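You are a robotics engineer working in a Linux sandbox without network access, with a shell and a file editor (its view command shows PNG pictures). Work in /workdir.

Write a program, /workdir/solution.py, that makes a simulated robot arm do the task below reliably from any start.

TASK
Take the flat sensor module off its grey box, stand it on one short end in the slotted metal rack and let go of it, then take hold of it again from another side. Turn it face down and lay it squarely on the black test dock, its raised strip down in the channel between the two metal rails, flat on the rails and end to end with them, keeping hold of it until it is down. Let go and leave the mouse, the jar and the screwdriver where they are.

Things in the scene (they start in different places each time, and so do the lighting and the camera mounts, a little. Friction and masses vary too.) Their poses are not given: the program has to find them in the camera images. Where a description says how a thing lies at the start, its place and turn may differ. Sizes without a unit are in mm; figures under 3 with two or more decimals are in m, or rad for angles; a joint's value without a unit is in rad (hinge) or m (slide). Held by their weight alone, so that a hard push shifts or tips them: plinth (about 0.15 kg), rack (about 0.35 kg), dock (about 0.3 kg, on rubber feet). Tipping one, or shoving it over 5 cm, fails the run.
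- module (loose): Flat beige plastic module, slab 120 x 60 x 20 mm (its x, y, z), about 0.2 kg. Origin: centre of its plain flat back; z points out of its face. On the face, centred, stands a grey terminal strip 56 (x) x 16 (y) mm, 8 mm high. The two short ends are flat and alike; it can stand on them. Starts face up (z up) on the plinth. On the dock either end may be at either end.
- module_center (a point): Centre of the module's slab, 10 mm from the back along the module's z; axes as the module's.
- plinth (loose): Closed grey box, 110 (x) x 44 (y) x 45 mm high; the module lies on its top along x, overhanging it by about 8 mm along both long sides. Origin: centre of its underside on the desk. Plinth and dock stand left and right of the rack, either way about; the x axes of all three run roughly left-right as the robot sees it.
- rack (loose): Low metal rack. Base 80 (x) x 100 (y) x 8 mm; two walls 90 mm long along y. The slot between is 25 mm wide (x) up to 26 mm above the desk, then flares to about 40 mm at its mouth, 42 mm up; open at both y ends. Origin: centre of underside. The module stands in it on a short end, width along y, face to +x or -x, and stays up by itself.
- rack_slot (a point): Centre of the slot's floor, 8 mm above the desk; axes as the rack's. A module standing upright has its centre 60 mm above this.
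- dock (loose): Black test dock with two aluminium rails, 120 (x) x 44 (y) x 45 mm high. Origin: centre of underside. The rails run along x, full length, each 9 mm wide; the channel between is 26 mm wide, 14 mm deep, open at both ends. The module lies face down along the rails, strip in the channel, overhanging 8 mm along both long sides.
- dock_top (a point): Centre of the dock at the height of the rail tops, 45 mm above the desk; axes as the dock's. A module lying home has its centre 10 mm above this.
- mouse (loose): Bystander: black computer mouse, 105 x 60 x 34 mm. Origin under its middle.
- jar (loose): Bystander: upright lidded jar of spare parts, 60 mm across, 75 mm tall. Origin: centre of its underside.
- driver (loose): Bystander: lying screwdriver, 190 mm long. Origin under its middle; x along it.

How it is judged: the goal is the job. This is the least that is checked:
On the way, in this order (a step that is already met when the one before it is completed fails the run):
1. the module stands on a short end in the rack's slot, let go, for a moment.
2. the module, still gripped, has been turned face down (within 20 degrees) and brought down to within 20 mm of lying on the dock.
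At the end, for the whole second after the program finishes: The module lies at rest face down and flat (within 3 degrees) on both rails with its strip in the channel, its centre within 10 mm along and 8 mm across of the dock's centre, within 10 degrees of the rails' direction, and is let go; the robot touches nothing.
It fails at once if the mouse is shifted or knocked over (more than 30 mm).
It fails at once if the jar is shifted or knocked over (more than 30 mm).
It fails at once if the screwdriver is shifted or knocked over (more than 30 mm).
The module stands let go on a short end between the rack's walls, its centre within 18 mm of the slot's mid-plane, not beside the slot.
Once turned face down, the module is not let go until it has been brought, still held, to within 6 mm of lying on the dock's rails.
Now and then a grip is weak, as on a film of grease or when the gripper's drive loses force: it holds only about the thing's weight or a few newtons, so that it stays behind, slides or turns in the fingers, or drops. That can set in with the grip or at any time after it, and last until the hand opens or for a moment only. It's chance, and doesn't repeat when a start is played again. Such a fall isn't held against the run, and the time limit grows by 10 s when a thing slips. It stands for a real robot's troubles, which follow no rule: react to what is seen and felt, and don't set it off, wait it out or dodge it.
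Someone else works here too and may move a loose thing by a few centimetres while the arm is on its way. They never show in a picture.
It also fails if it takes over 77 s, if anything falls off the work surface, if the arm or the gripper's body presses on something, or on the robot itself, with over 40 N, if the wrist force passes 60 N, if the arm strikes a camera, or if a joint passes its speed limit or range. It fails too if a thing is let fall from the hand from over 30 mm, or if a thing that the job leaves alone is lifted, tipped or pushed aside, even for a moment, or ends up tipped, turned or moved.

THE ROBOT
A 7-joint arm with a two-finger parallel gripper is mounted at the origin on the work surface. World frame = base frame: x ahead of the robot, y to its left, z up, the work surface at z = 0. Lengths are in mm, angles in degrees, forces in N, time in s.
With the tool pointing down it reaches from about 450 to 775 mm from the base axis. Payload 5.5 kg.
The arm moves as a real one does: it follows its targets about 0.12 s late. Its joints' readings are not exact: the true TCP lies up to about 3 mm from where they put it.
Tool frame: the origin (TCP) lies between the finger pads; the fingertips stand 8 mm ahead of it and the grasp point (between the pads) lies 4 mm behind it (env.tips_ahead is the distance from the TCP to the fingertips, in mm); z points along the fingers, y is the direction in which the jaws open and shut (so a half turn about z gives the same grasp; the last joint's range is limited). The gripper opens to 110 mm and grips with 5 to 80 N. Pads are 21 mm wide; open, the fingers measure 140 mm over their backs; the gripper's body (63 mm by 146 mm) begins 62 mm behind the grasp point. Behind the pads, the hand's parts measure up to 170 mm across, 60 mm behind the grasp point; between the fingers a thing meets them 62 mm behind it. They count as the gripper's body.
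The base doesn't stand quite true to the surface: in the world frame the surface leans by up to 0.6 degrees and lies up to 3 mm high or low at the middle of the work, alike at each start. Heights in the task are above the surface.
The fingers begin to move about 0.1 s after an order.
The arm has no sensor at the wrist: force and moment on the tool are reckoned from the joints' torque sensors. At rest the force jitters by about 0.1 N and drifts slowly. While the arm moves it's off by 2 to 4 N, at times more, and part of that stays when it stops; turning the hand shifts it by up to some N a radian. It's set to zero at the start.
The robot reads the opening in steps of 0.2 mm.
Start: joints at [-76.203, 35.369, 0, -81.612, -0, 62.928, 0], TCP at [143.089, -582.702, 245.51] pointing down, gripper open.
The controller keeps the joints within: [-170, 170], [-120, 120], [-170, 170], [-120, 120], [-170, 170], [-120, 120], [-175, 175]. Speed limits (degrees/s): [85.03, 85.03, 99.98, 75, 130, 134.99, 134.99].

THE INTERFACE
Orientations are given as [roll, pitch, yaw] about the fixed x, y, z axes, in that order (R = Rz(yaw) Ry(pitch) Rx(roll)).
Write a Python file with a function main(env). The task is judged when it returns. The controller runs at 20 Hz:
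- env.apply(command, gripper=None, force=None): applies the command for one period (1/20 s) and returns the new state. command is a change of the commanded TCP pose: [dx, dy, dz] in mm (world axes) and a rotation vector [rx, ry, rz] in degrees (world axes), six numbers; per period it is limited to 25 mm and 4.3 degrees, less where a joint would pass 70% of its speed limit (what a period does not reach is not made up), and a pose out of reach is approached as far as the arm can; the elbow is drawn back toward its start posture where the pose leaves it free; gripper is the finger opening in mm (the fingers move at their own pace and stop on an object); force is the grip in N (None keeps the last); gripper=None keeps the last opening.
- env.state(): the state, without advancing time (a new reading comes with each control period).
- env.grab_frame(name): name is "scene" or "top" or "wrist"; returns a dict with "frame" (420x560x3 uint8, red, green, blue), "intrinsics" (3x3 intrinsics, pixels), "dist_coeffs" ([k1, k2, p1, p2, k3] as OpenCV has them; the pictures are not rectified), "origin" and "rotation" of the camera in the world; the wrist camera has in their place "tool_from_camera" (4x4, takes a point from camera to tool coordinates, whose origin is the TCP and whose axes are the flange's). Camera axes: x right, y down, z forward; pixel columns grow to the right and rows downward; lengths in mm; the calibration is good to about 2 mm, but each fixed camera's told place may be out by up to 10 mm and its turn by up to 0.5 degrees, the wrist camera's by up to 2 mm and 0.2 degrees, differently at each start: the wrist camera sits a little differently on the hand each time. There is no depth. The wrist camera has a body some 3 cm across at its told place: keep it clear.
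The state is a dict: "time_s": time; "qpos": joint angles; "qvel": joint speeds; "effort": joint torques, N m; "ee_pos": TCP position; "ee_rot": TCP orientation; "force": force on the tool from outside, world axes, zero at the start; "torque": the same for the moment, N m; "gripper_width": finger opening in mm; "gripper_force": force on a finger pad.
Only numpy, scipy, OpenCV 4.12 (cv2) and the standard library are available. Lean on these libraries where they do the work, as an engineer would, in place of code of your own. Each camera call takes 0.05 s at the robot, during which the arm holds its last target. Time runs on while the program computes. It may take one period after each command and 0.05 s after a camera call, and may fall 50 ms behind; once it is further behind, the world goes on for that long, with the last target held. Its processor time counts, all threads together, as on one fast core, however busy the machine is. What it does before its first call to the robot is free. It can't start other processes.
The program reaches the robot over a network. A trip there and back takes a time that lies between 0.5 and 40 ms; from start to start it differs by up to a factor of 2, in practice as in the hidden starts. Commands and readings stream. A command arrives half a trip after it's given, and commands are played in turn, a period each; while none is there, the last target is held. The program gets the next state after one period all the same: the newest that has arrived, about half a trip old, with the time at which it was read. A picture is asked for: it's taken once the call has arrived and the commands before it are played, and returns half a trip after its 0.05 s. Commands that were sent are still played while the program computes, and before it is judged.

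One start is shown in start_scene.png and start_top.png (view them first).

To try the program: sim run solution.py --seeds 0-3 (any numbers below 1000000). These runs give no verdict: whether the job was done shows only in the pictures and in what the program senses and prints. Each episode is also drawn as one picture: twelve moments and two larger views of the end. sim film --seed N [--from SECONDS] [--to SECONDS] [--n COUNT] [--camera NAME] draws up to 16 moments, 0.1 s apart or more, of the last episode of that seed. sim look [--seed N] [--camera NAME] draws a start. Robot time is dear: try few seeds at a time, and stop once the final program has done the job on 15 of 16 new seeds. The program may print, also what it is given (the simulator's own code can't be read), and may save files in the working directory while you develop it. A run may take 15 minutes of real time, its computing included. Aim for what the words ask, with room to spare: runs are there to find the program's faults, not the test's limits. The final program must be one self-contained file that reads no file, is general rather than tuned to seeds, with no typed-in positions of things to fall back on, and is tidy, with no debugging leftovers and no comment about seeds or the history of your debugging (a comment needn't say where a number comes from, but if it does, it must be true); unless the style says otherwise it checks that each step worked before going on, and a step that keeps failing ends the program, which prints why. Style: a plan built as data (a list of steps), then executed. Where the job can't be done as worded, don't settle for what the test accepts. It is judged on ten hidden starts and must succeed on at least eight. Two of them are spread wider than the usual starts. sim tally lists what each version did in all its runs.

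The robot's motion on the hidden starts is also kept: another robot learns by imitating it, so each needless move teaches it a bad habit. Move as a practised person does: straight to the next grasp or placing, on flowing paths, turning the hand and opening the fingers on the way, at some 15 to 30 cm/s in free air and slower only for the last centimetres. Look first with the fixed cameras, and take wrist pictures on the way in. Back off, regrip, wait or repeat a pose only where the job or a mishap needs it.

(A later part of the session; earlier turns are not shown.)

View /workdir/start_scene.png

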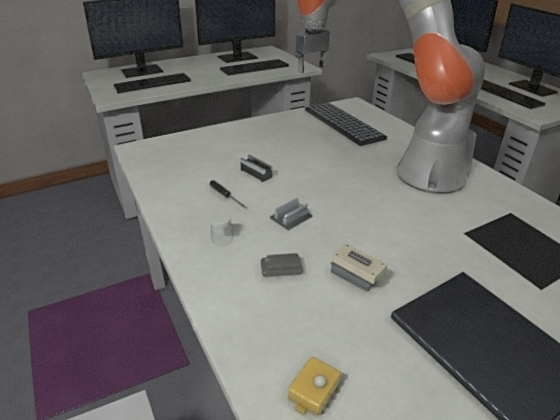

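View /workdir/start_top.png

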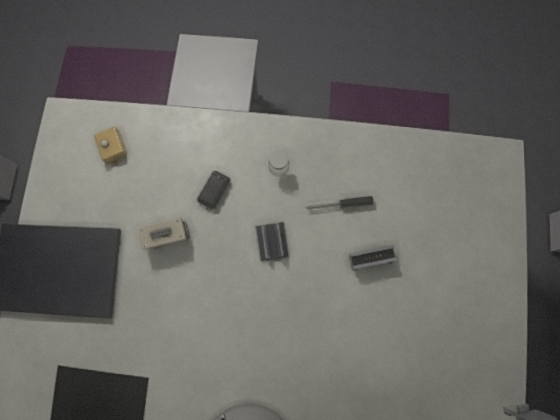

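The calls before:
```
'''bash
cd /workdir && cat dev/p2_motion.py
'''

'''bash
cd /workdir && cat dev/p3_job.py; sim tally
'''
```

```text


def silhouette_guesses(view, patch, count=40):
    """Poses of the module whose silhouettes come closest to a patch in the view."""
    hull = cv2.convexHull(np.float32(patch))[:, 0]
    sight = unit(unit(view.rays(hull)).mean(0))
    across = np.linalg.svd(sight[None])[2][1:]
    angles = np.linspace(0, 2 * np.pi, 32, endpoint=False)
    directions = np.c_[np.cos(angles), np.sin(angles)] @ across
    rays = view.rays(hull)
    extent = (rays / (rays @ sight)[:, None] @ directions.T).max(0)
    angles = list(product(range(-180, 180, 15), range(0, 91, 15), range(0, 360, 8)))
    rotations = turn("xyz", angles)
    reach = np.abs(directions @ rotations) @ SHAPES["module"].halves[0]
    even = (extent + np.roll(extent, 16)) / 2
    depth = reach @ even / (even @ even)
    centre = (extent - even) @ directions / 16
    positions = view.camera[:3, 3] + depth[:, None] * (sight + centre)
    lowest = positions[:, 2] - np.abs(rotations[:, 2]) @ SHAPES["module"].halves[0]
    misfit = (reach - np.outer(depth, even)).std(1) + 0.05 * np.maximum(np.abs(lowest - 20) - 40, 0)
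    guesses = []
    for i in np.argsort(misfit)[:30 * count]:
        axes = np.array([np.abs(np.diag(g[:3, :3].T @ rotations[i])).min() for g in guesses])
        if len(guesses) < count and not (axes > 0.97).any():
            guesses.append(pose(positions[i], rotations[i]))
    return guesses


def overlap(view, place, patch):
    """Intersection over union of a patch and of the module's beige parts at a pose."""
    mask = np.zeros_like(view.hidden, bool)
    mask[tuple(np.int32(patch.T[::-1]))] = True
    (u0, v0), (u1, v1) = np.int32(patch.min(0)) - 15, np.int32(patch.max(0)) + 15
    v, u = np.mgrid[max(v0, 0):min(v1, mask.shape[0]):3, max(u0, 0):min(u1, mask.shape[1]):3]
    u, v = u[view.hidden[v, u] == 0], v[view.hidden[v, u] == 0]
    local, eye = np.linalg.inv(place), view.camera[:3, 3]
    targets = transform(local, eye + view.rays(np.c_[u, v]))
    beige = SHAPES["module"].cast(transform(local, eye), targets)[1] == BEIGE
    return (beige & mask[v, u]).sum() / max((beige | mask[v, u]).sum(), 1)


def fit_fallen_module(view, patch):
    """The module's pose, however it lies, from its patch in a view."""
    shape, loose = SHAPES["module"], (20, 20, 20, 15, 15, 15)
    rough = [refine([view], shape, guess, loose, reaches=(10, 6, 4, 3)).pose
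             for guess in silhouette_guesses(view, patch)]
    rough.sort(key=lambda place: -overlap(view, place, patch))
    fits = [refine([view], shape, place @ pose(rotation=turn("x", flip)), loose,
                   reaches=(10, 6, 4, 3, 2, 1.5)) for place in rough[:8] for flip in (0, 180)]
    return max(fits, key=lambda fit: fit.support + 2 * overlap(view, fit.pose, patch))


# ---------------------------------------------------------------- the arm

SHOULDER, UPPER_ARM, FOREARM, WRIST_TO_TCP = 360.0, 420.0, 400.0, 275.5
JOINT_SPEEDS = np.array([85, 85, 100, 75, 130, 135, 135])
DOWN = turn("x", 180)
METRIC = np.array([1, 1, 1, 4, 4, 4])  # along a path a degree counts as 4 mm
CRUISE, ACCELERATION, CREEP = 290.0, 800.0, 9.0


def tool_poses(coords):
    """Tool poses from coordinates: position, lean about x and y, and twist about the fingers."""
    coords = np.atleast_2d(coords)
    lean = Rotation.from_rotvec(coords[:, 3:] * (1, 1, 0), degrees=True)
    twist = Rotation.from_rotvec(coords[:, 3:] * (0, 0, 1), degrees=True)
    poses = np.tile(np.eye(4), (len(coords), 1, 1))
    poses[:, :3, :3], poses[:, :3, 3] = (lean * twist).as_matrix() @ DOWN, coords[:, :3]
    return poses


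def coordinates(tool, twist_near=None):
    """Inverse of tool_poses. By default the twist is the one within the last joint's range."""
    x, y, z = np.moveaxis(tool[..., :3, 2], -1, 0)
    lean = unit(np.stack([y, -x, 0 * z], -1)) * np.degrees(np.arctan2(np.hypot(x, y), -z))[..., None]
    upright = Rotation.from_rotvec(-lean, degrees=True).apply(tool[..., :3, 0])
    if twist_near is None:
        twist_near = bearing(tool[..., :3, 3] - WRIST_TO_TCP * tool[..., :3, 2]) + 180
    twist = twist_near + (bearing(upright) - twist_near + 180) % 360 - 180
    return np.concatenate([tool[..., :3, 3], lean[..., :2], np.asarray(twist)[..., None]], -1)


def strain(tools):
    """How near tool poses bring the arm, elbow up, to its limits: 0 is at ease, 1 is too near."""
    wrist = tools[:, :3, 3] - WRIST_TO_TCP * tools[:, :3, 2] - SHOULDER * UP
    span = np.linalg.norm(wrist, axis=1)
    bend = np.arccos(np.clip((span ** 2 + FOREARM ** 2 - UPPER_ARM ** 2) / (2 * span * FOREARM), -1, 1))
    angles = np.c_[np.arccos(wrist[:, 2] / span) + bend, np.arctan2(wrist[:, 1], wrist[:, 0])]
    hand = Rotation.from_euler("yz", angles).as_matrix().transpose(0, 2, 1) @ tools[:, :3, :3]
    sixth = np.degrees(np.arccos(np.clip(hand[:, 2, 2], -1, 1)))
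    seventh = np.degrees(np.abs(np.arctan2(hand[:, 2, 1], -hand[:, 2, 0])))
    return np.max([(465 - span) / 42, (span - 775) / 35, (sixth - 100) / 15, (25 - sixth) / 25,
                   (seventh - 145) / 25, 0 * span], axis=0)


def jacobian(joints):
    """Tool velocity (m/s, rad/s) for unit joint speeds."""
    rotation, position, axes, origins = np.eye(3), np.zeros(3), [], []
    links = zip((2, 1, 2, 1, 2, 1, 2), (1, 1, 1, -1, 1, 1, 1),
                (SHOULDER, 0, UPPER_ARM, 0, FOREARM, 0, WRIST_TO_TCP))
    for angle, (axis, sign, length) in zip(np.radians(joints), links):
        axes.append(sign * rotation[:, axis])
        origins.append(position)
        rotation = rotation @ cv2.Rodrigues(np.eye(3)[axis] * sign * angle)[0]
        position = position + length * rotation[:, 2]
    return np.vstack([np.cross(axes, position - np.array(origins)).T / 1000, np.transpose(axes)])


class Arm:
    """The robot, with a record of where it has been told to be."""

    def __init__(self, env):
        self.env, self.state = env, env.state()
        self.target = coordinates(self.tool)
        self.trail = deque([self.target] * 2, maxlen=8)
        self.forces = deque([np.array(self.state["force"])] * 10, maxlen=10)
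        self.opening, self.grip_force = 110.0, None

    @property
    def tool(self):
        return pose(self.state["ee_pos"], turn("xyz", self.state["ee_rot"]))

    @property
    def width(self):
        return self.state["gripper_width"]

    @property
    def grips_firmly(self):
        return self.state["gripper_force"] > 8

    @property
    def push(self):
        """The recent change of the force on the tool; the reading's offset drifts with the motion."""
        return self.forces[-1] - np.median(list(self.forces)[:7], axis=0)

    def effort(self, target):
        """Share of the permitted speed that a step to the target would take."""
        change = difference(*tool_poses([target, self.target]))
        twist = np.r_[change[:3] / 1000, np.radians(change[3:])] / PERIOD
        speeds = np.degrees(np.linalg.pinv(jacobian(self.state["qpos"])) @ twist)
        return max(np.abs(speeds / JOINT_SPEEDS).max() / 0.55,
                   np.linalg.norm(change[:3]) / 22, np.linalg.norm(change[3:]) / 4.1)

    def send(self, target):
        change = difference(*tool_poses([target, self.target]))
        self.state = self.env.apply(change, gripper=self.opening, force=self.grip_force)
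        self.target = target
        self.trail.append(target)
        self.forces.append(np.array(self.state["force"]))

    def wait(self, periods):
        for _ in range(periods):
            self.send(self.target)

    def resync(self, tolerance):
        """If the arm is off the trail of its targets, a command was cut short: book the shortfall."""
        trail = np.array(self.trail) * METRIC
        here = coordinates(self.tool, self.target[5]) * METRIC
        legs = np.diff(trail, axis=0)
        along = np.clip(((here - trail[:-1]) * legs).sum(1) / ((legs ** 2).sum(1) + 1e-9), 0, 1)
        gap = min(here - trail[:-1] - along[:, None] * legs, key=np.linalg.norm)
        if np.linalg.norm(gap) <= tolerance:
            return np.zeros(6)
        gap = gap / METRIC
        self.target = self.target + gap
        self.trail = deque((point + gap for point in self.trail), maxlen=8)
        return gap

    def stop(self, back=0.4):
        """Take the target back to just short of where the arm is, which relieves a contact."""
        here = coordinates(self.tool, self.target[5])
        lead = self.target - here
        goal = here - back * lead / max(np.linalg.norm(lead * METRIC), back, 1e-9)
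        while (effort := self.effort(goal)) > 1:
            self.send(self.target + (goal - self.target) / effort)
        self.send(goal)

    def fixed_view(self, name):
        shot = self.env.grab_frame(name)
        return View(shot, pose(shot["origin"], turn("xyz", shot["rotation"])))

    def wrist_view(self):
        """A wrist picture that knows where the hand is in it, and the tool's pose as it was taken."""
        self.state = self.env.state()
        tool, shot = self.tool, self.env.grab_frame("wrist")
        view = View(shot, tool @ shot["tool_from_camera"])
        view.hide(SHAPES["palm"], tool)
        view.blockers = [(SHAPES["finger"], tool @ pose((0, side * (self.width / 2 + 7.5), 0)))
                         for side in SIDES]
        return view, tool


class Route:
    """A smooth path: straight out of the start, over to the goal, and straight into it."""

    SAMPLES = np.linspace(0, 1, 241)

    def __init__(self, start, leave, goal, enter, bow, creep=0.0):
        self.start, self.leave, self.bow, self.creep = start, np.r_[leave, 0, 0, 0], bow, creep
        self.aim(goal, enter)

    def aim(self, goal, enter):
        self.goal, self.enter = goal, np.r_[enter, 0, 0, 0]
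        out, over = self.start + 1.7 * self.leave, goal + 1.7 * self.enter
        controls = [self.start, self.start + 0.3 * self.leave, out,
                    (out + over) / 2 + np.r_[self.bow, 0, 0, 0], over, goal + 0.3 * self.enter, goal]
        knots = np.r_[0, 0, np.linspace(0, 1, 6), 1, 1]
        self.points = BSpline(knots, np.array(controls), 2)(self.SAMPLES)
        legs = np.diff(self.points * METRIC, axis=0)
        lengths = np.maximum(np.linalg.norm(legs, axis=1), 1e-6)
        self.left = np.r_[np.cumsum(lengths[::-1])[::-1], 0]
        bend = np.linalg.norm(np.diff(unit(legs), axis=0), axis=1) / lengths[1:]
        limit = np.r_[CRUISE, np.sqrt(1.3 * ACCELERATION / (bend + 1e-6)).clip(50, CRUISE), 0]
        if np.any(enter):
            limit = np.minimum(limit, (CREEP if self.creep else 35)
                               + (3.0 if self.creep else 2.4) * np.maximum(self.left - self.creep, 0))
        braking = np.minimum.accumulate((limit ** 2 - 2 * ACCELERATION * self.left)[::-1])[::-1]
        self.speeds = np.sqrt(np.maximum(braking + 2 * ACCELERATION * self.left, 0))

    def at(self, left):
        return np.array([np.interp(-left, -self.left, column) for column in self.points.T])

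    def speed(self, left):
        return max(np.interp(-left, -self.left, self.speeds), CREEP)

    def retarget(self, left, goal, enter):
        """Aim at a new goal; returns what is now left to go and the jump of the current point."""
        before, progress = self.at(left), np.interp(-left, -self.left, self.SAMPLES)
        self.aim(goal, enter)
        left = np.interp(progress, self.SAMPLES, self.left)
        return left, before - self.at(left)


# ---------------------------------------------------------------- planning

GRASP_POINT = -4.0  # along the tool's z
Grasp = namedtuple("Grasp", "tool width cost")  # the tool's pose in the module's frame


def surface(centre, size, spacing):
    """Points on the faces of a box."""
    axes = [np.linspace(-1, 1, int(np.ceil(length / spacing)) + 1) for length in size]
    points = np.array(list(product(*axes)))
    return points[np.abs(points).max(1) == 1] * size / 2 + centre


def opening_for(width):
    return width + 32


def finger_points(opening):
    return np.vstack([surface((0, s * (opening / 2 + 7.5), -29), (21, 15, 74), 21) for s in SIDES])


PALM_POINTS = surface((0, 0, -96), (63, 166, 60), 32)
MODULE_POINTS = np.vstack([surface((0, 0, 0), (120, 60, 20), 20), surface((0, 0, 14), (56, 16, 8), 30)])


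def make_grasps():
    """Grips across the module's width, and across its thickness for when it lies on its edge.
    Those away from its centre cost more, as its weight then turns it in the fingers."""
    grasps = []
    spots = [(1, 60, x, 0, back, (x / 20) ** 2 + back / 12) for x in (0, -15, 15, -32, 32) for back in (0, 6)]
    spots += [(2, 20, x, y, 0, 3.0) for x in (-43, 43) for y in (-8, 8)]
    for (axis, width, x, y, back, cost), sign, angle in product(spots, SIDES, range(0, 360, 10)):
        jaws = sign * np.eye(3)[axis]
        fingers = Rotation.from_rotvec(angle * jaws, degrees=True).apply((1, 0, 0))
        tool = pose((x, y, 0) - (GRASP_POINT + back) * fingers, np.c_[np.cross(jaws, fingers), jaws, fingers])
        behind = -transform(np.linalg.inv(tool), MODULE_POINTS)[:, 2].min() + GRASP_POINT
        if behind < 56:
            grasps.append(Grasp(tool, width, cost))
    return grasps


GRASPS = make_grasps()

# The module's poses at home in each fixture. In the rack it is set a little towards its back,
# since its strip reaches down into the slot's mouth.
SEATS = {
    "rack": [pose((-0.5 * face, 0, 68), turn("yz", (90, 90 - 90 * face)) @ turn("z", end))
             for face in SIDES for end in (0, 180)],
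    "dock": [pose((0, 0, 55), turn("xz", (180, end))) for end in (0, 180)],
    "plinth": [pose((0, 0, 55), turn("z", end)) for end in (0, 180)],
}
BYSTANDERS = ("jar", "mouse", "driver")
LIFT = {"rack": 44.0, "dock": 30.0, "plinth": 25.0}


@dataclass
class Step:
    action: str
    grasp: Grasp = None
    fixture: str = None
    seat: np.ndarray = None


def lack_of_room(module, grasp):
    """How far a grip must be raised to keep the fingertips off the desk."""
    tool = module @ grasp.tool
    desk = min(transform(module, SHAPES["module"].corners)[:, 2].min(), 6.0)
    tips = CORNERS * (10.5, opening_for(grasp.width) / 2 + 15, 8)
    return max(desk + 3 - transform(tool, tips)[:, 2].min(), 0)


def way_in(tools):
    """The direction from which the open hand comes: steeper than the fingers if the camera is on top."""
    return unit(UP * (tools[..., 2, :1] < 0) - tools[..., :3, 2])


def twisting(start, end):
    """Cost of turning the hand about its fingers, which a long way leaves more time for."""
    way = np.linalg.norm((end - start)[..., :3], axis=-1)
    return (end - start)[..., 5] ** 2 / (100 + way / 5) ** 2


class Planner:
    """Chooses grips, seats and paths that the arm can manage and that keep clear of things."""

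    def __init__(self, things, tool_from_camera):
        self.things = things
        camera = transform(tool_from_camera, surface((0, 0, -5), (34, 34, 40), 20))
        self.body = np.vstack([PALM_POINTS, camera])

    def clearance(self, tools, points, names=None, desk=True):
        """For each tool pose, how far its points stay from the desk and from things (by default
        all but the module). Bystanders are given a wider berth."""
        world = points @ tools[:, :3, :3].transpose(0, 2, 1) + tools[:, None, :3, 3]
        nearest = world[..., 2].min(1) if desk else np.full(len(tools), np.inf)
        for name in names or self.things.keys() - {"module"}:
            place = self.things[name]
            near = np.linalg.norm(tools[:, :3, 3] - place[:3, 3], axis=1) < 300
            if near.any():
                local = transform(np.linalg.inv(place), world[near])
                if name in BYSTANDERS:
                    local[..., :2] -= np.clip(local[..., :2], -10, 10)
                nearest[near] = np.minimum(nearest[near], SHAPES[name].distance(local).min(1))
        return nearest

    def awkwardness(self, grasps, module):
        """For each grip, the cost of having the hand there with the module at a pose."""
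        tools = module @ np.array([grasp.tool for grasp in grasps])
        lean = np.degrees(np.arccos(np.clip(-tools[:, 2, 2], -1, 1)))
        above = tools.copy()
        above[:, :3, 3] += 70 * way_in(tools)
        effort = np.maximum(strain(tools), strain(above))
        cost = np.where((lean < 66) & (effort < 1.2), (lean / 50) ** 2 + 2 * effort ** 2 + 3 * effort ** 6, np.inf)
        for width in {grasp.width for grasp in grasps}:
            these = np.isfinite(cost) & [grasp.width == width for grasp in grasps]
            fingers = self.clearance(tools[these], finger_points(opening_for(width)), desk=False)
            body = self.clearance(tools[these], self.body)
            lowest = (tools[these, 2, :3] @ self.body.T).min(1) + tools[these, 2, 3]
            cost[these] += (np.maximum(8 - fingers, 0) ** 2 / 12 + np.maximum(20 - body, 0) ** 2 / 60
                            + np.maximum(80 - lowest, 0) / 100
                            + np.where((fingers < 0) | (body < 4), np.inf, 0))
        return cost, tools

    def fetch(self, hand, module, fixture):
        """Cost and steps of the rest of the job for a module that lies free and goes to a fixture."""
        grasps = [grasp for grasp in GRASPS if module[2, :3] @ grasp.tool[:3, 2] < -0.4]
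        lack = np.array([lack_of_room(module, grasp) for grasp in grasps])
        costs, tools = self.awkwardness(grasps, module)
        hands = coordinates(tools)
        costs += [grasp.cost for grasp in grasps] + (lack / 12) ** 2 + twisting(hand, hands)
        return self.bring(hands, grasps, fixture, costs, lambda g: [Step("reach", g), Step("grip", g)])

    def bring(self, hands, grasps, fixture, costs=0.0, first=lambda grasp: []):
        """The same for a module that is held by one of the grips. The camera should see under it."""
        best = (np.inf, [])
        for seat in SEATS[fixture]:
            module = self.things[fixture] @ seat
            total, tools = self.awkwardness(grasps, module)
            ends = coordinates(tools)
            total += costs + twisting(hands, ends) + 4 * np.clip(0.55 - tools[:, 2, 0], 0, 1)
            i = total.argmin()
            if total[i] >= best[0]:
                continue
            later, rest = 0.0, [Step("withdraw"), Step("inspect")]
            if fixture != "dock":
                later, rest = self.fetch(ends[i], module, "dock" if fixture == "rack" else "rack")
            if total[i] + later < best[0]:
                carry = [Step("carry", fixture=fixture, seat=seat), Step("release", fixture=fixture)]
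                best = (total[i] + later, first(grasps[i]) + carry + rest)
        return best

    def route(self, start, leave, goal, enter, opening, held=None, creep=0.0):
        """The most direct route that is clear of things and within the arm's reach."""
        hand = np.vstack([self.body, finger_points(opening)])
        points = hand if held is None else np.vstack([hand, transform(held, MODULE_POINTS)])
        outward = unit((start + goal)[:3] * (1, 1, 0))
        bows = sorted(product((0, 25, 50, 85, 130), (0, 70, 140, 220, 300, -70)),
                      key=lambda bow: np.hypot(*bow))
        best = (np.inf, None)
        for rise, bulge in bows:
            route = Route(start, leave, goal, enter, rise * UP + bulge * outward, creep)
            tools, left = tool_poses(route.points[48:193:4]), route.left[48:193:4]
            effort = strain(tools)
            fault = 20 * max(effort.max() - max(0.7, effort[0] + 0.1, effort[-1] + 0.1), 0)
            if fault < best[0]:
                gap = self.clearance(tools, points)
                if held is None:
                    gap = np.minimum(gap, self.clearance(tools, hand, ["module"]) + 8)
                needed = np.minimum(np.minimum(gap[0] + 0.05 * (left[0] - left),
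                                               gap[-1] + 0.05 * (left - left[-1])) - 1, 20)
                best = min(best, (fault + max((needed - gap).max(), 0), route), key=lambda b: b[0])
            if best[0] == 0:
                break
        return best[1]
```

```text


# ---------------------------------------------------------------- doing the job

GRIP_FORCE = 42.0
LIGHT_GRIP = 16.0  # for setting down: if the module meets something early it slides in the fingers
BUMP, TOUCH = 14.0, 4.0  # N: an unexpected collision; the module meeting its seat
OVERTRAVEL = 7.0  # how far below its seat the module is aimed, so that it is sure to touch
ATTEMPTS = 8

# How far a fit may stray from the guess (mm and degrees).
UNMOVED = (2, 2, 2, 0.3, 0.3, 1.5)
FLAT = (30, 30, 4, 0.3, 0.3, 10)
FREE = (30, 30, 6, 5, 5, 10)


class Job:
    """What is known of the scene, and the actions that the plan's steps name."""

    def __init__(self, env):
        self.arm = Arm(env)
        self.things = find_things(self.arm.fixed_view("top"))
        self.wrist_mount = np.asarray(env.grab_frame("wrist")["tool_from_camera"])
        self.planner = Planner(self.things, self.wrist_mount)
        self.held = None  # the module's pose in the tool frame while it is gripped
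        self.held_width = 0.0
        self.skew = 0.0  # how far off centre the camera sees what the fingers have centred
        self.resting = "plinth"  # the fixture that the module last rested in, if any
        self.bound_for = None  # the fixture that it is being carried to
        self.sighted = set()  # what the wrist camera has found on the present approach
        self.stood = self.laid = False
        self.leave = np.zeros(3)  # the straight way out of where the hand is

    # -- seeing

    def locate(self, view, name, reach=56):
        """Bring a thing's pose up to date from a wrist view; it may have been moved."""
        shape, old = SHAPES[name], self.things[name]
        flat = name != "module" or self.resting == "plinth"
        fits = [refine([view], shape, old, UNMOVED if flat else FREE)] if name in self.sighted else []
        if not fits or fits[0].support < 0.7:
            fits.append(track(view, shape, levelled(old) if flat else old, FLAT if flat else FREE, reach))
        fit = max(fits, key=lambda f: (trusted(f), f.support + 0.05 * (f is fits[0])))
        if not trusted(fit):
            if fit.count > 60:  # in full view, yet not there
                self.sighted.discard(name)
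            return False
        self.things[name] = fit.pose
        self.sighted.add(name)
        if name == "module" and flat:
            self.things["plinth"] = levelled(shifted(fit.pose, -55 * UP))
        return True

    def view_of_module(self):
        view, tool = self.arm.wrist_view()
        view.blockers += [(SHAPES[name], self.things[name]) for name in ("rack", "dock")]
        return view, tool

    def see_module(self):
        return self.locate(self.view_of_module()[0], "module")

    def see_in_hand(self):
        """Measure how the module sits in the fingers; returns the view with the module masked out."""
        view, tool = self.view_of_module()
        shape, axes, expected = SHAPES["module"], tool[:3, :3], tool @ self.held
        fit = refine([view], shape, expected, (1.5, 1.5, 1.5, 0.5, 1, 0.5), axes)
        if fit.support < 0.55 or (apart(fit.pose, expected) > 2.5).any():
            shifts, found = grid(64, 4, axes.T[::2]), []
            for degrees in range(-90, 91, 9):
                turned = displaced(expected, np.r_[0, 0, 0, axes[:, 1] * degrees])
                found += search(view, shape, turned, shifts, [0], peaks=1 if degrees else 3, points=40)
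            found.sort(key=lambda pair: -pair[0])
            fits = [refine([view], shape, place, (8, 1.5, 8, 0.5, 8, 0.5), axes) for _, place in found[:7]]
            fit = max([fit] + fits, key=lambda f: f.support * trusted(f) + 0.1 * (f is fit))
        if trusted(fit):
            self.held = np.linalg.inv(tool) @ fit.pose
        for finger in view.blockers[:2]:
            view.hide(*finger)
        view.hide(shape, tool @ self.held)
        view.blockers = []
        return view

    def offset_from_seat(self, fixture, module):
        """How far the module is from home in a fixture: shift in the fixture's axes, and angle."""
        local = np.linalg.inv(levelled(self.things[fixture])) @ module
        seat = min(SEATS[fixture], key=lambda seat: apart(local, seat)[1])
        return np.abs(local[:3, 3] - seat[:3, 3]), apart(local, seat)[1]

    def is_seated(self, fixture):
        shift, angle = self.offset_from_seat(fixture, self.arm.tool @ self.held)
        return angle < 6 and (shift < (5, 5, 4)).all()

    def stands_in_rack(self):
        shift, angle = self.offset_from_seat("rack", self.things["module"])
        return angle < 18 and (shift < (15, 30, 12)).all()

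    def lies_on_dock(self):
        shift, angle = self.offset_from_seat("dock", self.things["module"])
        return angle < 6 and (shift < (8, 6, 6)).all()

    # -- moving

    def follow(self, route, marks=(), look=None, keep_out=0.0):
        """Run along a route, calling look() at each mark (a distance from the end) for a new goal.

        Corrections are blended in before the hand comes within keep_out of the end. A route that
        ends by creeping stops on contact; the result is the distance that was then left, or None.
        """
        arm, marks = self.arm, sorted(marks)
        left, speed = route.left[0], 0.0
        pending, offset = np.zeros((2, 6))  # the two stages of the filter that blends corrections in
        deadline, firm = arm.state["time_s"] + 7 + left / 150, arm.grips_firmly
        while left > 0 or np.linalg.norm(offset * METRIC) > 0.3:
            if look and self.held is not None and firm != arm.grips_firmly:
                marks, firm = marks + [left], arm.grips_firmly
            if marks and left <= marks[-1]:
                marks = [mark for mark in marks if mark < left - 8]
                left, jump = route.retarget(left, *look(left))
                pending, offset = pending + jump, offset + jump
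                if left < keep_out - 5 and np.linalg.norm(offset[:3]) > 9:
                    raise Mishap("the goal has moved at the last moment")
            speed = min(speed + ACCELERATION * PERIOD, route.speed(left - speed * PERIOD / 2))
            error = np.linalg.norm(offset * METRIC)
            if error > 4 and left > keep_out - 5:
                speed = min(speed, max(left - keep_out, 2) / (0.15 + 0.18 * np.log(error / 4)))
            blend = 0.35 * pending, 0.35 * (offset - 0.65 * pending)
            share = 1 / max(arm.effort(route.at(left - speed * PERIOD) + offset - blend[1]), 1)
            speed *= share
            left = max(left - speed * PERIOD, 0)
            pending, offset = pending - share * blend[0], offset - share * blend[1]
            arm.send(route.at(left) + offset)
            shortfall = arm.resync(3 + 0.04 * speed)
            pending, offset = pending + shortfall, offset + shortfall
            if self.held is not None and arm.width < self.held_width - 6:
                raise Mishap("the module has slipped out of the fingers")
            if route.creep and left < route.creep + 12 and arm.push[2] > TOUCH:
                arm.stop()
                return np.linalg.norm(arm.target[:3] - route.goal[:3])
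            if np.linalg.norm(arm.push) > BUMP:
                arm.stop(3.0)
                raise Mishap("the hand has bumped into something")
            if arm.state["time_s"] > deadline:
                raise Mishap("the arm cannot follow its path")
        return None

    def travel(self, goal, enter=np.zeros(3), creep=0.0):
        """The route from here to a tool pose."""
        return self.planner.route(self.arm.target, self.leave, coordinates(goal), enter,
                                  max(self.arm.opening, self.held_width), self.held, creep)

    def move_straight(self, way, creep=0.0):
        start = self.arm.target
        enter = -way / 3 * bool(creep)
        self.follow(Route(start, way / 3, start + np.r_[way, 0, 0, 0], enter, np.zeros(3), creep))

    # -- the steps

    def reach(self, step):
        """Bring the open hand around the module, correcting from pictures on the way in."""
        self.arm.opening = opening_for(step.grasp.width)
        regrip = apart(self.arm.tool, self.things["module"] @ step.grasp.tool)[0] < 45
        run_in, marks, keep_out = (24, [26], 8) if regrip else (60, [125, 75, 42], 40)
        self.sighted.clear()

        def goal():
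            module = self.things["module"]
            tool = module @ step.grasp.tool @ pose((0, -self.skew, 0))
            tool = shifted(tool, lack_of_room(module, step.grasp) * UP)
            return tool, run_in * way_in(tool)

        def look(left):
            if not self.see_module() and left <= marks[-1] + 8:
                raise Mishap("the module is not where it was expected")
            tool, enter = goal()
            return coordinates(tool, route.goal[5]), enter

        route = self.travel(*goal())
        self.leave = 30 * unit(goal()[1])
        self.follow(route, marks, look, keep_out)
        self.stood = self.stood or self.stands_in_rack()

    def grip(self, step):
        arm, widths = self.arm, []
        arm.opening, arm.grip_force = step.grasp.width - 18, GRIP_FORCE
        while len(widths) < 6 or (np.ptp(widths[-2:]) > 0.5 and len(widths) < 25):
            arm.wait(1)
            widths.append(arm.width)
        if abs(arm.width - step.grasp.width) > 4:
            raise Mishap("the fingers have not closed on the module")
        module, rack = self.things["module"], self.things["rack"]
        self.held, self.held_width = np.linalg.inv(arm.tool) @ module, arm.width
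        below_mouth = rack[2, 3] + 48 - transform(module, MODULE_POINTS)[:, 2].min()
        self.leave = UP * max(below_mouth * (apart(module, rack)[0] < 110), 22)
        self.sighted.clear()
        if not arm.grips_firmly:
            raise Mishap("the grip is weak")

    def carry(self, step):
        """Take the module to a seat and lower it until it touches."""
        name, gate = step.fixture, LIFT[step.fixture] + OVERTRAVEL

        def goal():
            seat = levelled(self.things[name]) @ step.seat
            return shifted(seat, -OVERTRAVEL * UP) @ np.linalg.inv(self.held), gate * UP

        def look(left):
            before = self.held
            view = self.see_in_hand()
            lifting = left > route.left[0] - 45
            if (apart(self.held, before) > ((5, 6) if lifting else (25, 12))).any():
                raise Mishap("the module has shifted in the fingers")
            if left < 200 and name != "plinth":
                self.locate(view, name)
                if left <= gate + 15 and name not in self.sighted:
                    raise Mishap(f"the {name} is not where it was expected")
            tool, enter = goal()
            if left <= gate + 70:
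                lever = np.linalg.norm(tool[:2, :3] @ (self.held[:3, 3] - GRASP_POINT * UP))
                self.arm.grip_force = min(LIGHT_GRIP + lever + max(left - gate - 15, 0) / 6, GRIP_FORCE)
            return coordinates(tool, route.goal[5]), enter

        route = self.travel(*goal(), creep=OVERTRAVEL + 2.5)
        marks = (route.left[0] - 24, gate + 70, gate + 15, gate - 8)
        self.leave, self.bound_for, self.arm.grip_force = LIFT[name] * UP, name, GRIP_FORCE
        left = self.follow(route, marks, look, keep_out=gate - 10)
        if left is None or left > OVERTRAVEL + 3.5:
            self.see_in_hand()
            if not self.is_seated(name):
                raise Mishap(f"the module has not come down on the {name}")

    def release(self, step):
        self.things["module"], self.resting = self.arm.tool @ self.held, step.fixture
        self.skew, self.laid = np.clip(self.held[1, 3], -3, 3), step.fixture == "dock"
        self.let_go()

    def let_go(self):
        arm = self.arm
        arm.opening = opening_for(self.held_width or arm.width)
        self.held, self.held_width, self.leave = None, 0.0, -14 * arm.tool[:3, 2]
        self.sighted.clear()
        for _ in range(20):
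            arm.wait(1)
            if arm.width > min(arm.opening, 110) - 14:
                return
        raise Failure("the fingers do not open")

    def withdraw(self, step):
        self.move_straight(70 * unit(self.leave))

    def inspect(self, step):
        self.sighted.add("module")
        if not self.see_module():
            raise Mishap("the module cannot be seen on the dock")
        if not self.lies_on_dock():
            raise Mishap("the module does not lie squarely on the dock")

    # -- planning and recovery

    def plan(self):
        """The steps that finish the job from how things are now."""
        if self.held is None:
            self.stood = self.stood or self.stands_in_rack()
            if self.laid and self.lies_on_dock():
                return [Step("withdraw"), Step("inspect")] if self.leave.any() else []
        for fixture in ("dock", "rack", "plinth")[0 if self.stood else 1:]:
            if self.held is None:
                steps = self.planner.fetch(self.arm.target, self.things["module"], fixture)[1]
            else:
                grasp = Grasp(np.linalg.inv(self.held), self.held_width, 0)
                steps = self.planner.bring(self.arm.target, [grasp], fixture)[1]
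            if steps:
                return steps
        raise Failure("no grip takes the module on from where it is")

    def recover(self):
        """Find out how things stand after a mishap."""
        arm = self.arm
        arm.wait(3)
        if self.held is None or abs(arm.width - self.held_width) > 4:
            self.find_module()
            return
        self.see_in_hand()
        rise = (arm.tool @ self.held - self.things["module"])[:3, 3]
        if np.linalg.norm(rise[:2]) < 12 and rise[2] < 32:  # barely lifted: put it back and regrip
            if rise[2] > 1.5:
                arm.grip_force = LIGHT_GRIP
                self.move_straight(-rise - UP, creep=4)
                self.see_in_hand()
            self.release(Step("release", fixture=self.resting))
        elif self.bound_for in self.sighted:
            if self.is_seated(self.bound_for):
                self.release(Step("release", fixture=self.bound_for))
        elif self.bound_for != "plinth" and apart(arm.tool, self.things[self.bound_for])[0] < 160:
            self.find_fixture(self.bound_for)

    def look_at(self, point, rotation, row, distance):
        """Move the hand, turned as given, to where its camera has a point in the given row."""
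        camera = pose(rotation=rotation) @ self.wrist_mount
        position = point - distance * camera[:3, :3] @ unit(np.array([0, row, 1])) - camera[:3, 3]
        wrist = position - WRIST_TO_TCP * rotation[:, 2]
        radius = np.hypot(*wrist[:2])
        position += (np.clip(radius, 470, 740) - radius) * unit(wrist * (1, 1, 0))
        self.follow(self.travel(pose(position, rotation)))
        self.leave = np.zeros(3)
        self.arm.wait(2)

    def find_fixture(self, name):
        self.look_at(self.things[name][:3, 3], self.arm.tool[:3, :3], -0.42, 290)
        if not self.locate(self.see_in_hand(), name, reach=110):
            raise Failure(f"the {name} cannot be found")

    def find_module(self):
        """Open the hand, rise, and look down for the module, wherever it has ended up."""
        arm = self.arm
        spot = (self.things["module"] if self.held is None else arm.tool)[:3, 3] * (1, 1, 0)
        self.held, self.held_width, self.resting = None, 0.0, None
        arm.opening = 110.0 if arm.tool[2, 3] > 75 else max(arm.opening, opening_for(60))
        self.leave = 25 * unit(UP - arm.tool[:3, 2])
        for _ in range(3):
            self.look_at(spot, turn("z", arm.target[5]) @ DOWN, -0.12, 340)
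            view = arm.wrist_view()[0]
            for finger in view.blockers:
                view.hide(*finger)
            patches = beige_patches(view, 0.07, 0.33, 500)
            if not patches:
                view = arm.fixed_view("scene")
                patches = beige_patches(view, 0.06, 0.25, 120)
                spots = [view.on_plane(patch, 20).mean(0) for patch in patches]
                spot = min(filter(in_front, spots), key=lambda s: np.linalg.norm(s - spot), default=spot)
                continue
            patch = max(patches, key=len)
            spot = view.on_plane(patch, 20).mean(0)
            if cv2.dilate(view.hidden, np.ones((7, 7)))[tuple(np.int32(patch.T[::-1]))].sum() > 25:
                continue
            self.sighted.clear()
            for name in ("rack", "dock"):
                self.locate(view, name, reach=40)
                view.blockers.append((SHAPES[name], self.things[name]))
            fit = fit_fallen_module(view, patch)
            if fit.support > 0.4:
                self.things["module"] = fit.pose
                return
        raise Failure("the module cannot be found")


def main(env):
    try:
        job = Job(env)
        for attempt in range(ATTEMPTS):
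            try:
                if attempt:
                    job.recover()
                for step in job.plan():
                    getattr(job, step.action)(step)
                print("The module lies face down on the dock.")
                return
            except Mishap as mishap:
                print(f"{job.arm.state['time_s']:.1f} s: {mishap}")
        raise Failure("too many mishaps")
    except Failure as failure:
        print(f"Stopped: {failure}.")
versions 1-1: 1 runs
version 2, dev/probe2.py: 1 runs, on seeds 0; peak wrist force 2 N, highest fall 0 mm, largest shift of a thing to be left alone 0 mm
version 3, dev/traced.py: 1 runs, on seeds 0; peak wrist force 16 N, highest fall 2 mm, largest shift of a thing to be left alone 0 mm
version 4, dev/traced.py: 2 runs, on seeds 0-1; peak wrist force 11 N, highest fall 0 mm, largest shift of a thing to be left alone 0 mm
version 5, dev/traced.py: 6 runs, on seeds 2-7; peak wrist force 18 N, highest fall 0 mm, largest shift of a thing to be left alone 0 mm
version 6, dev/inj_a.py: 1 runs, on seeds 8; peak wrist force 18 N, highest fall 1 mm, largest shift of a thing to be left alone 0 mm
version 7, dev/inj_b.py: 1 runs, on seeds 9; peak wrist force 16 N, highest fall 38 mm, largest shift of a thing to be left alone 0 mm
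version 8, dev/inj_c.py: 1 runs, on seeds 10; peak wrist force 19 N, highest fall 0 mm, largest shift of a thing to be left alone 0 mm
version 9, dev/inj_d.py: 1 runs, on seeds 11; peak wrist force 14 N, highest fall 0 mm, largest shift of a thing to be left alone 0 mm
version 10, dev/inj_r.py: 8 runs, on seeds 12-19; peak wrist force 62 N, highest fall 34 mm, largest shift of a thing to be left alone 0 mm
version 11, dev/inj_a.py: 2 runs, on seeds 12,18; peak wrist force 32 N, highest fall 32 mm, largest shift of a thing to be left alone 0 mm
version 12, dev/inj_r.py: 6 runs, on seeds 20-25; peak wrist force 27 N, highest fall 45 mm, largest shift of a thing to be left alone 0 mm
version 13, dev/traced.py: 4 runs, on seeds 26-29; peak wrist force 16 N, highest fall 0 mm, largest shift of a thing to be left alone 0 mm
The program as it stands hasn't run.
```

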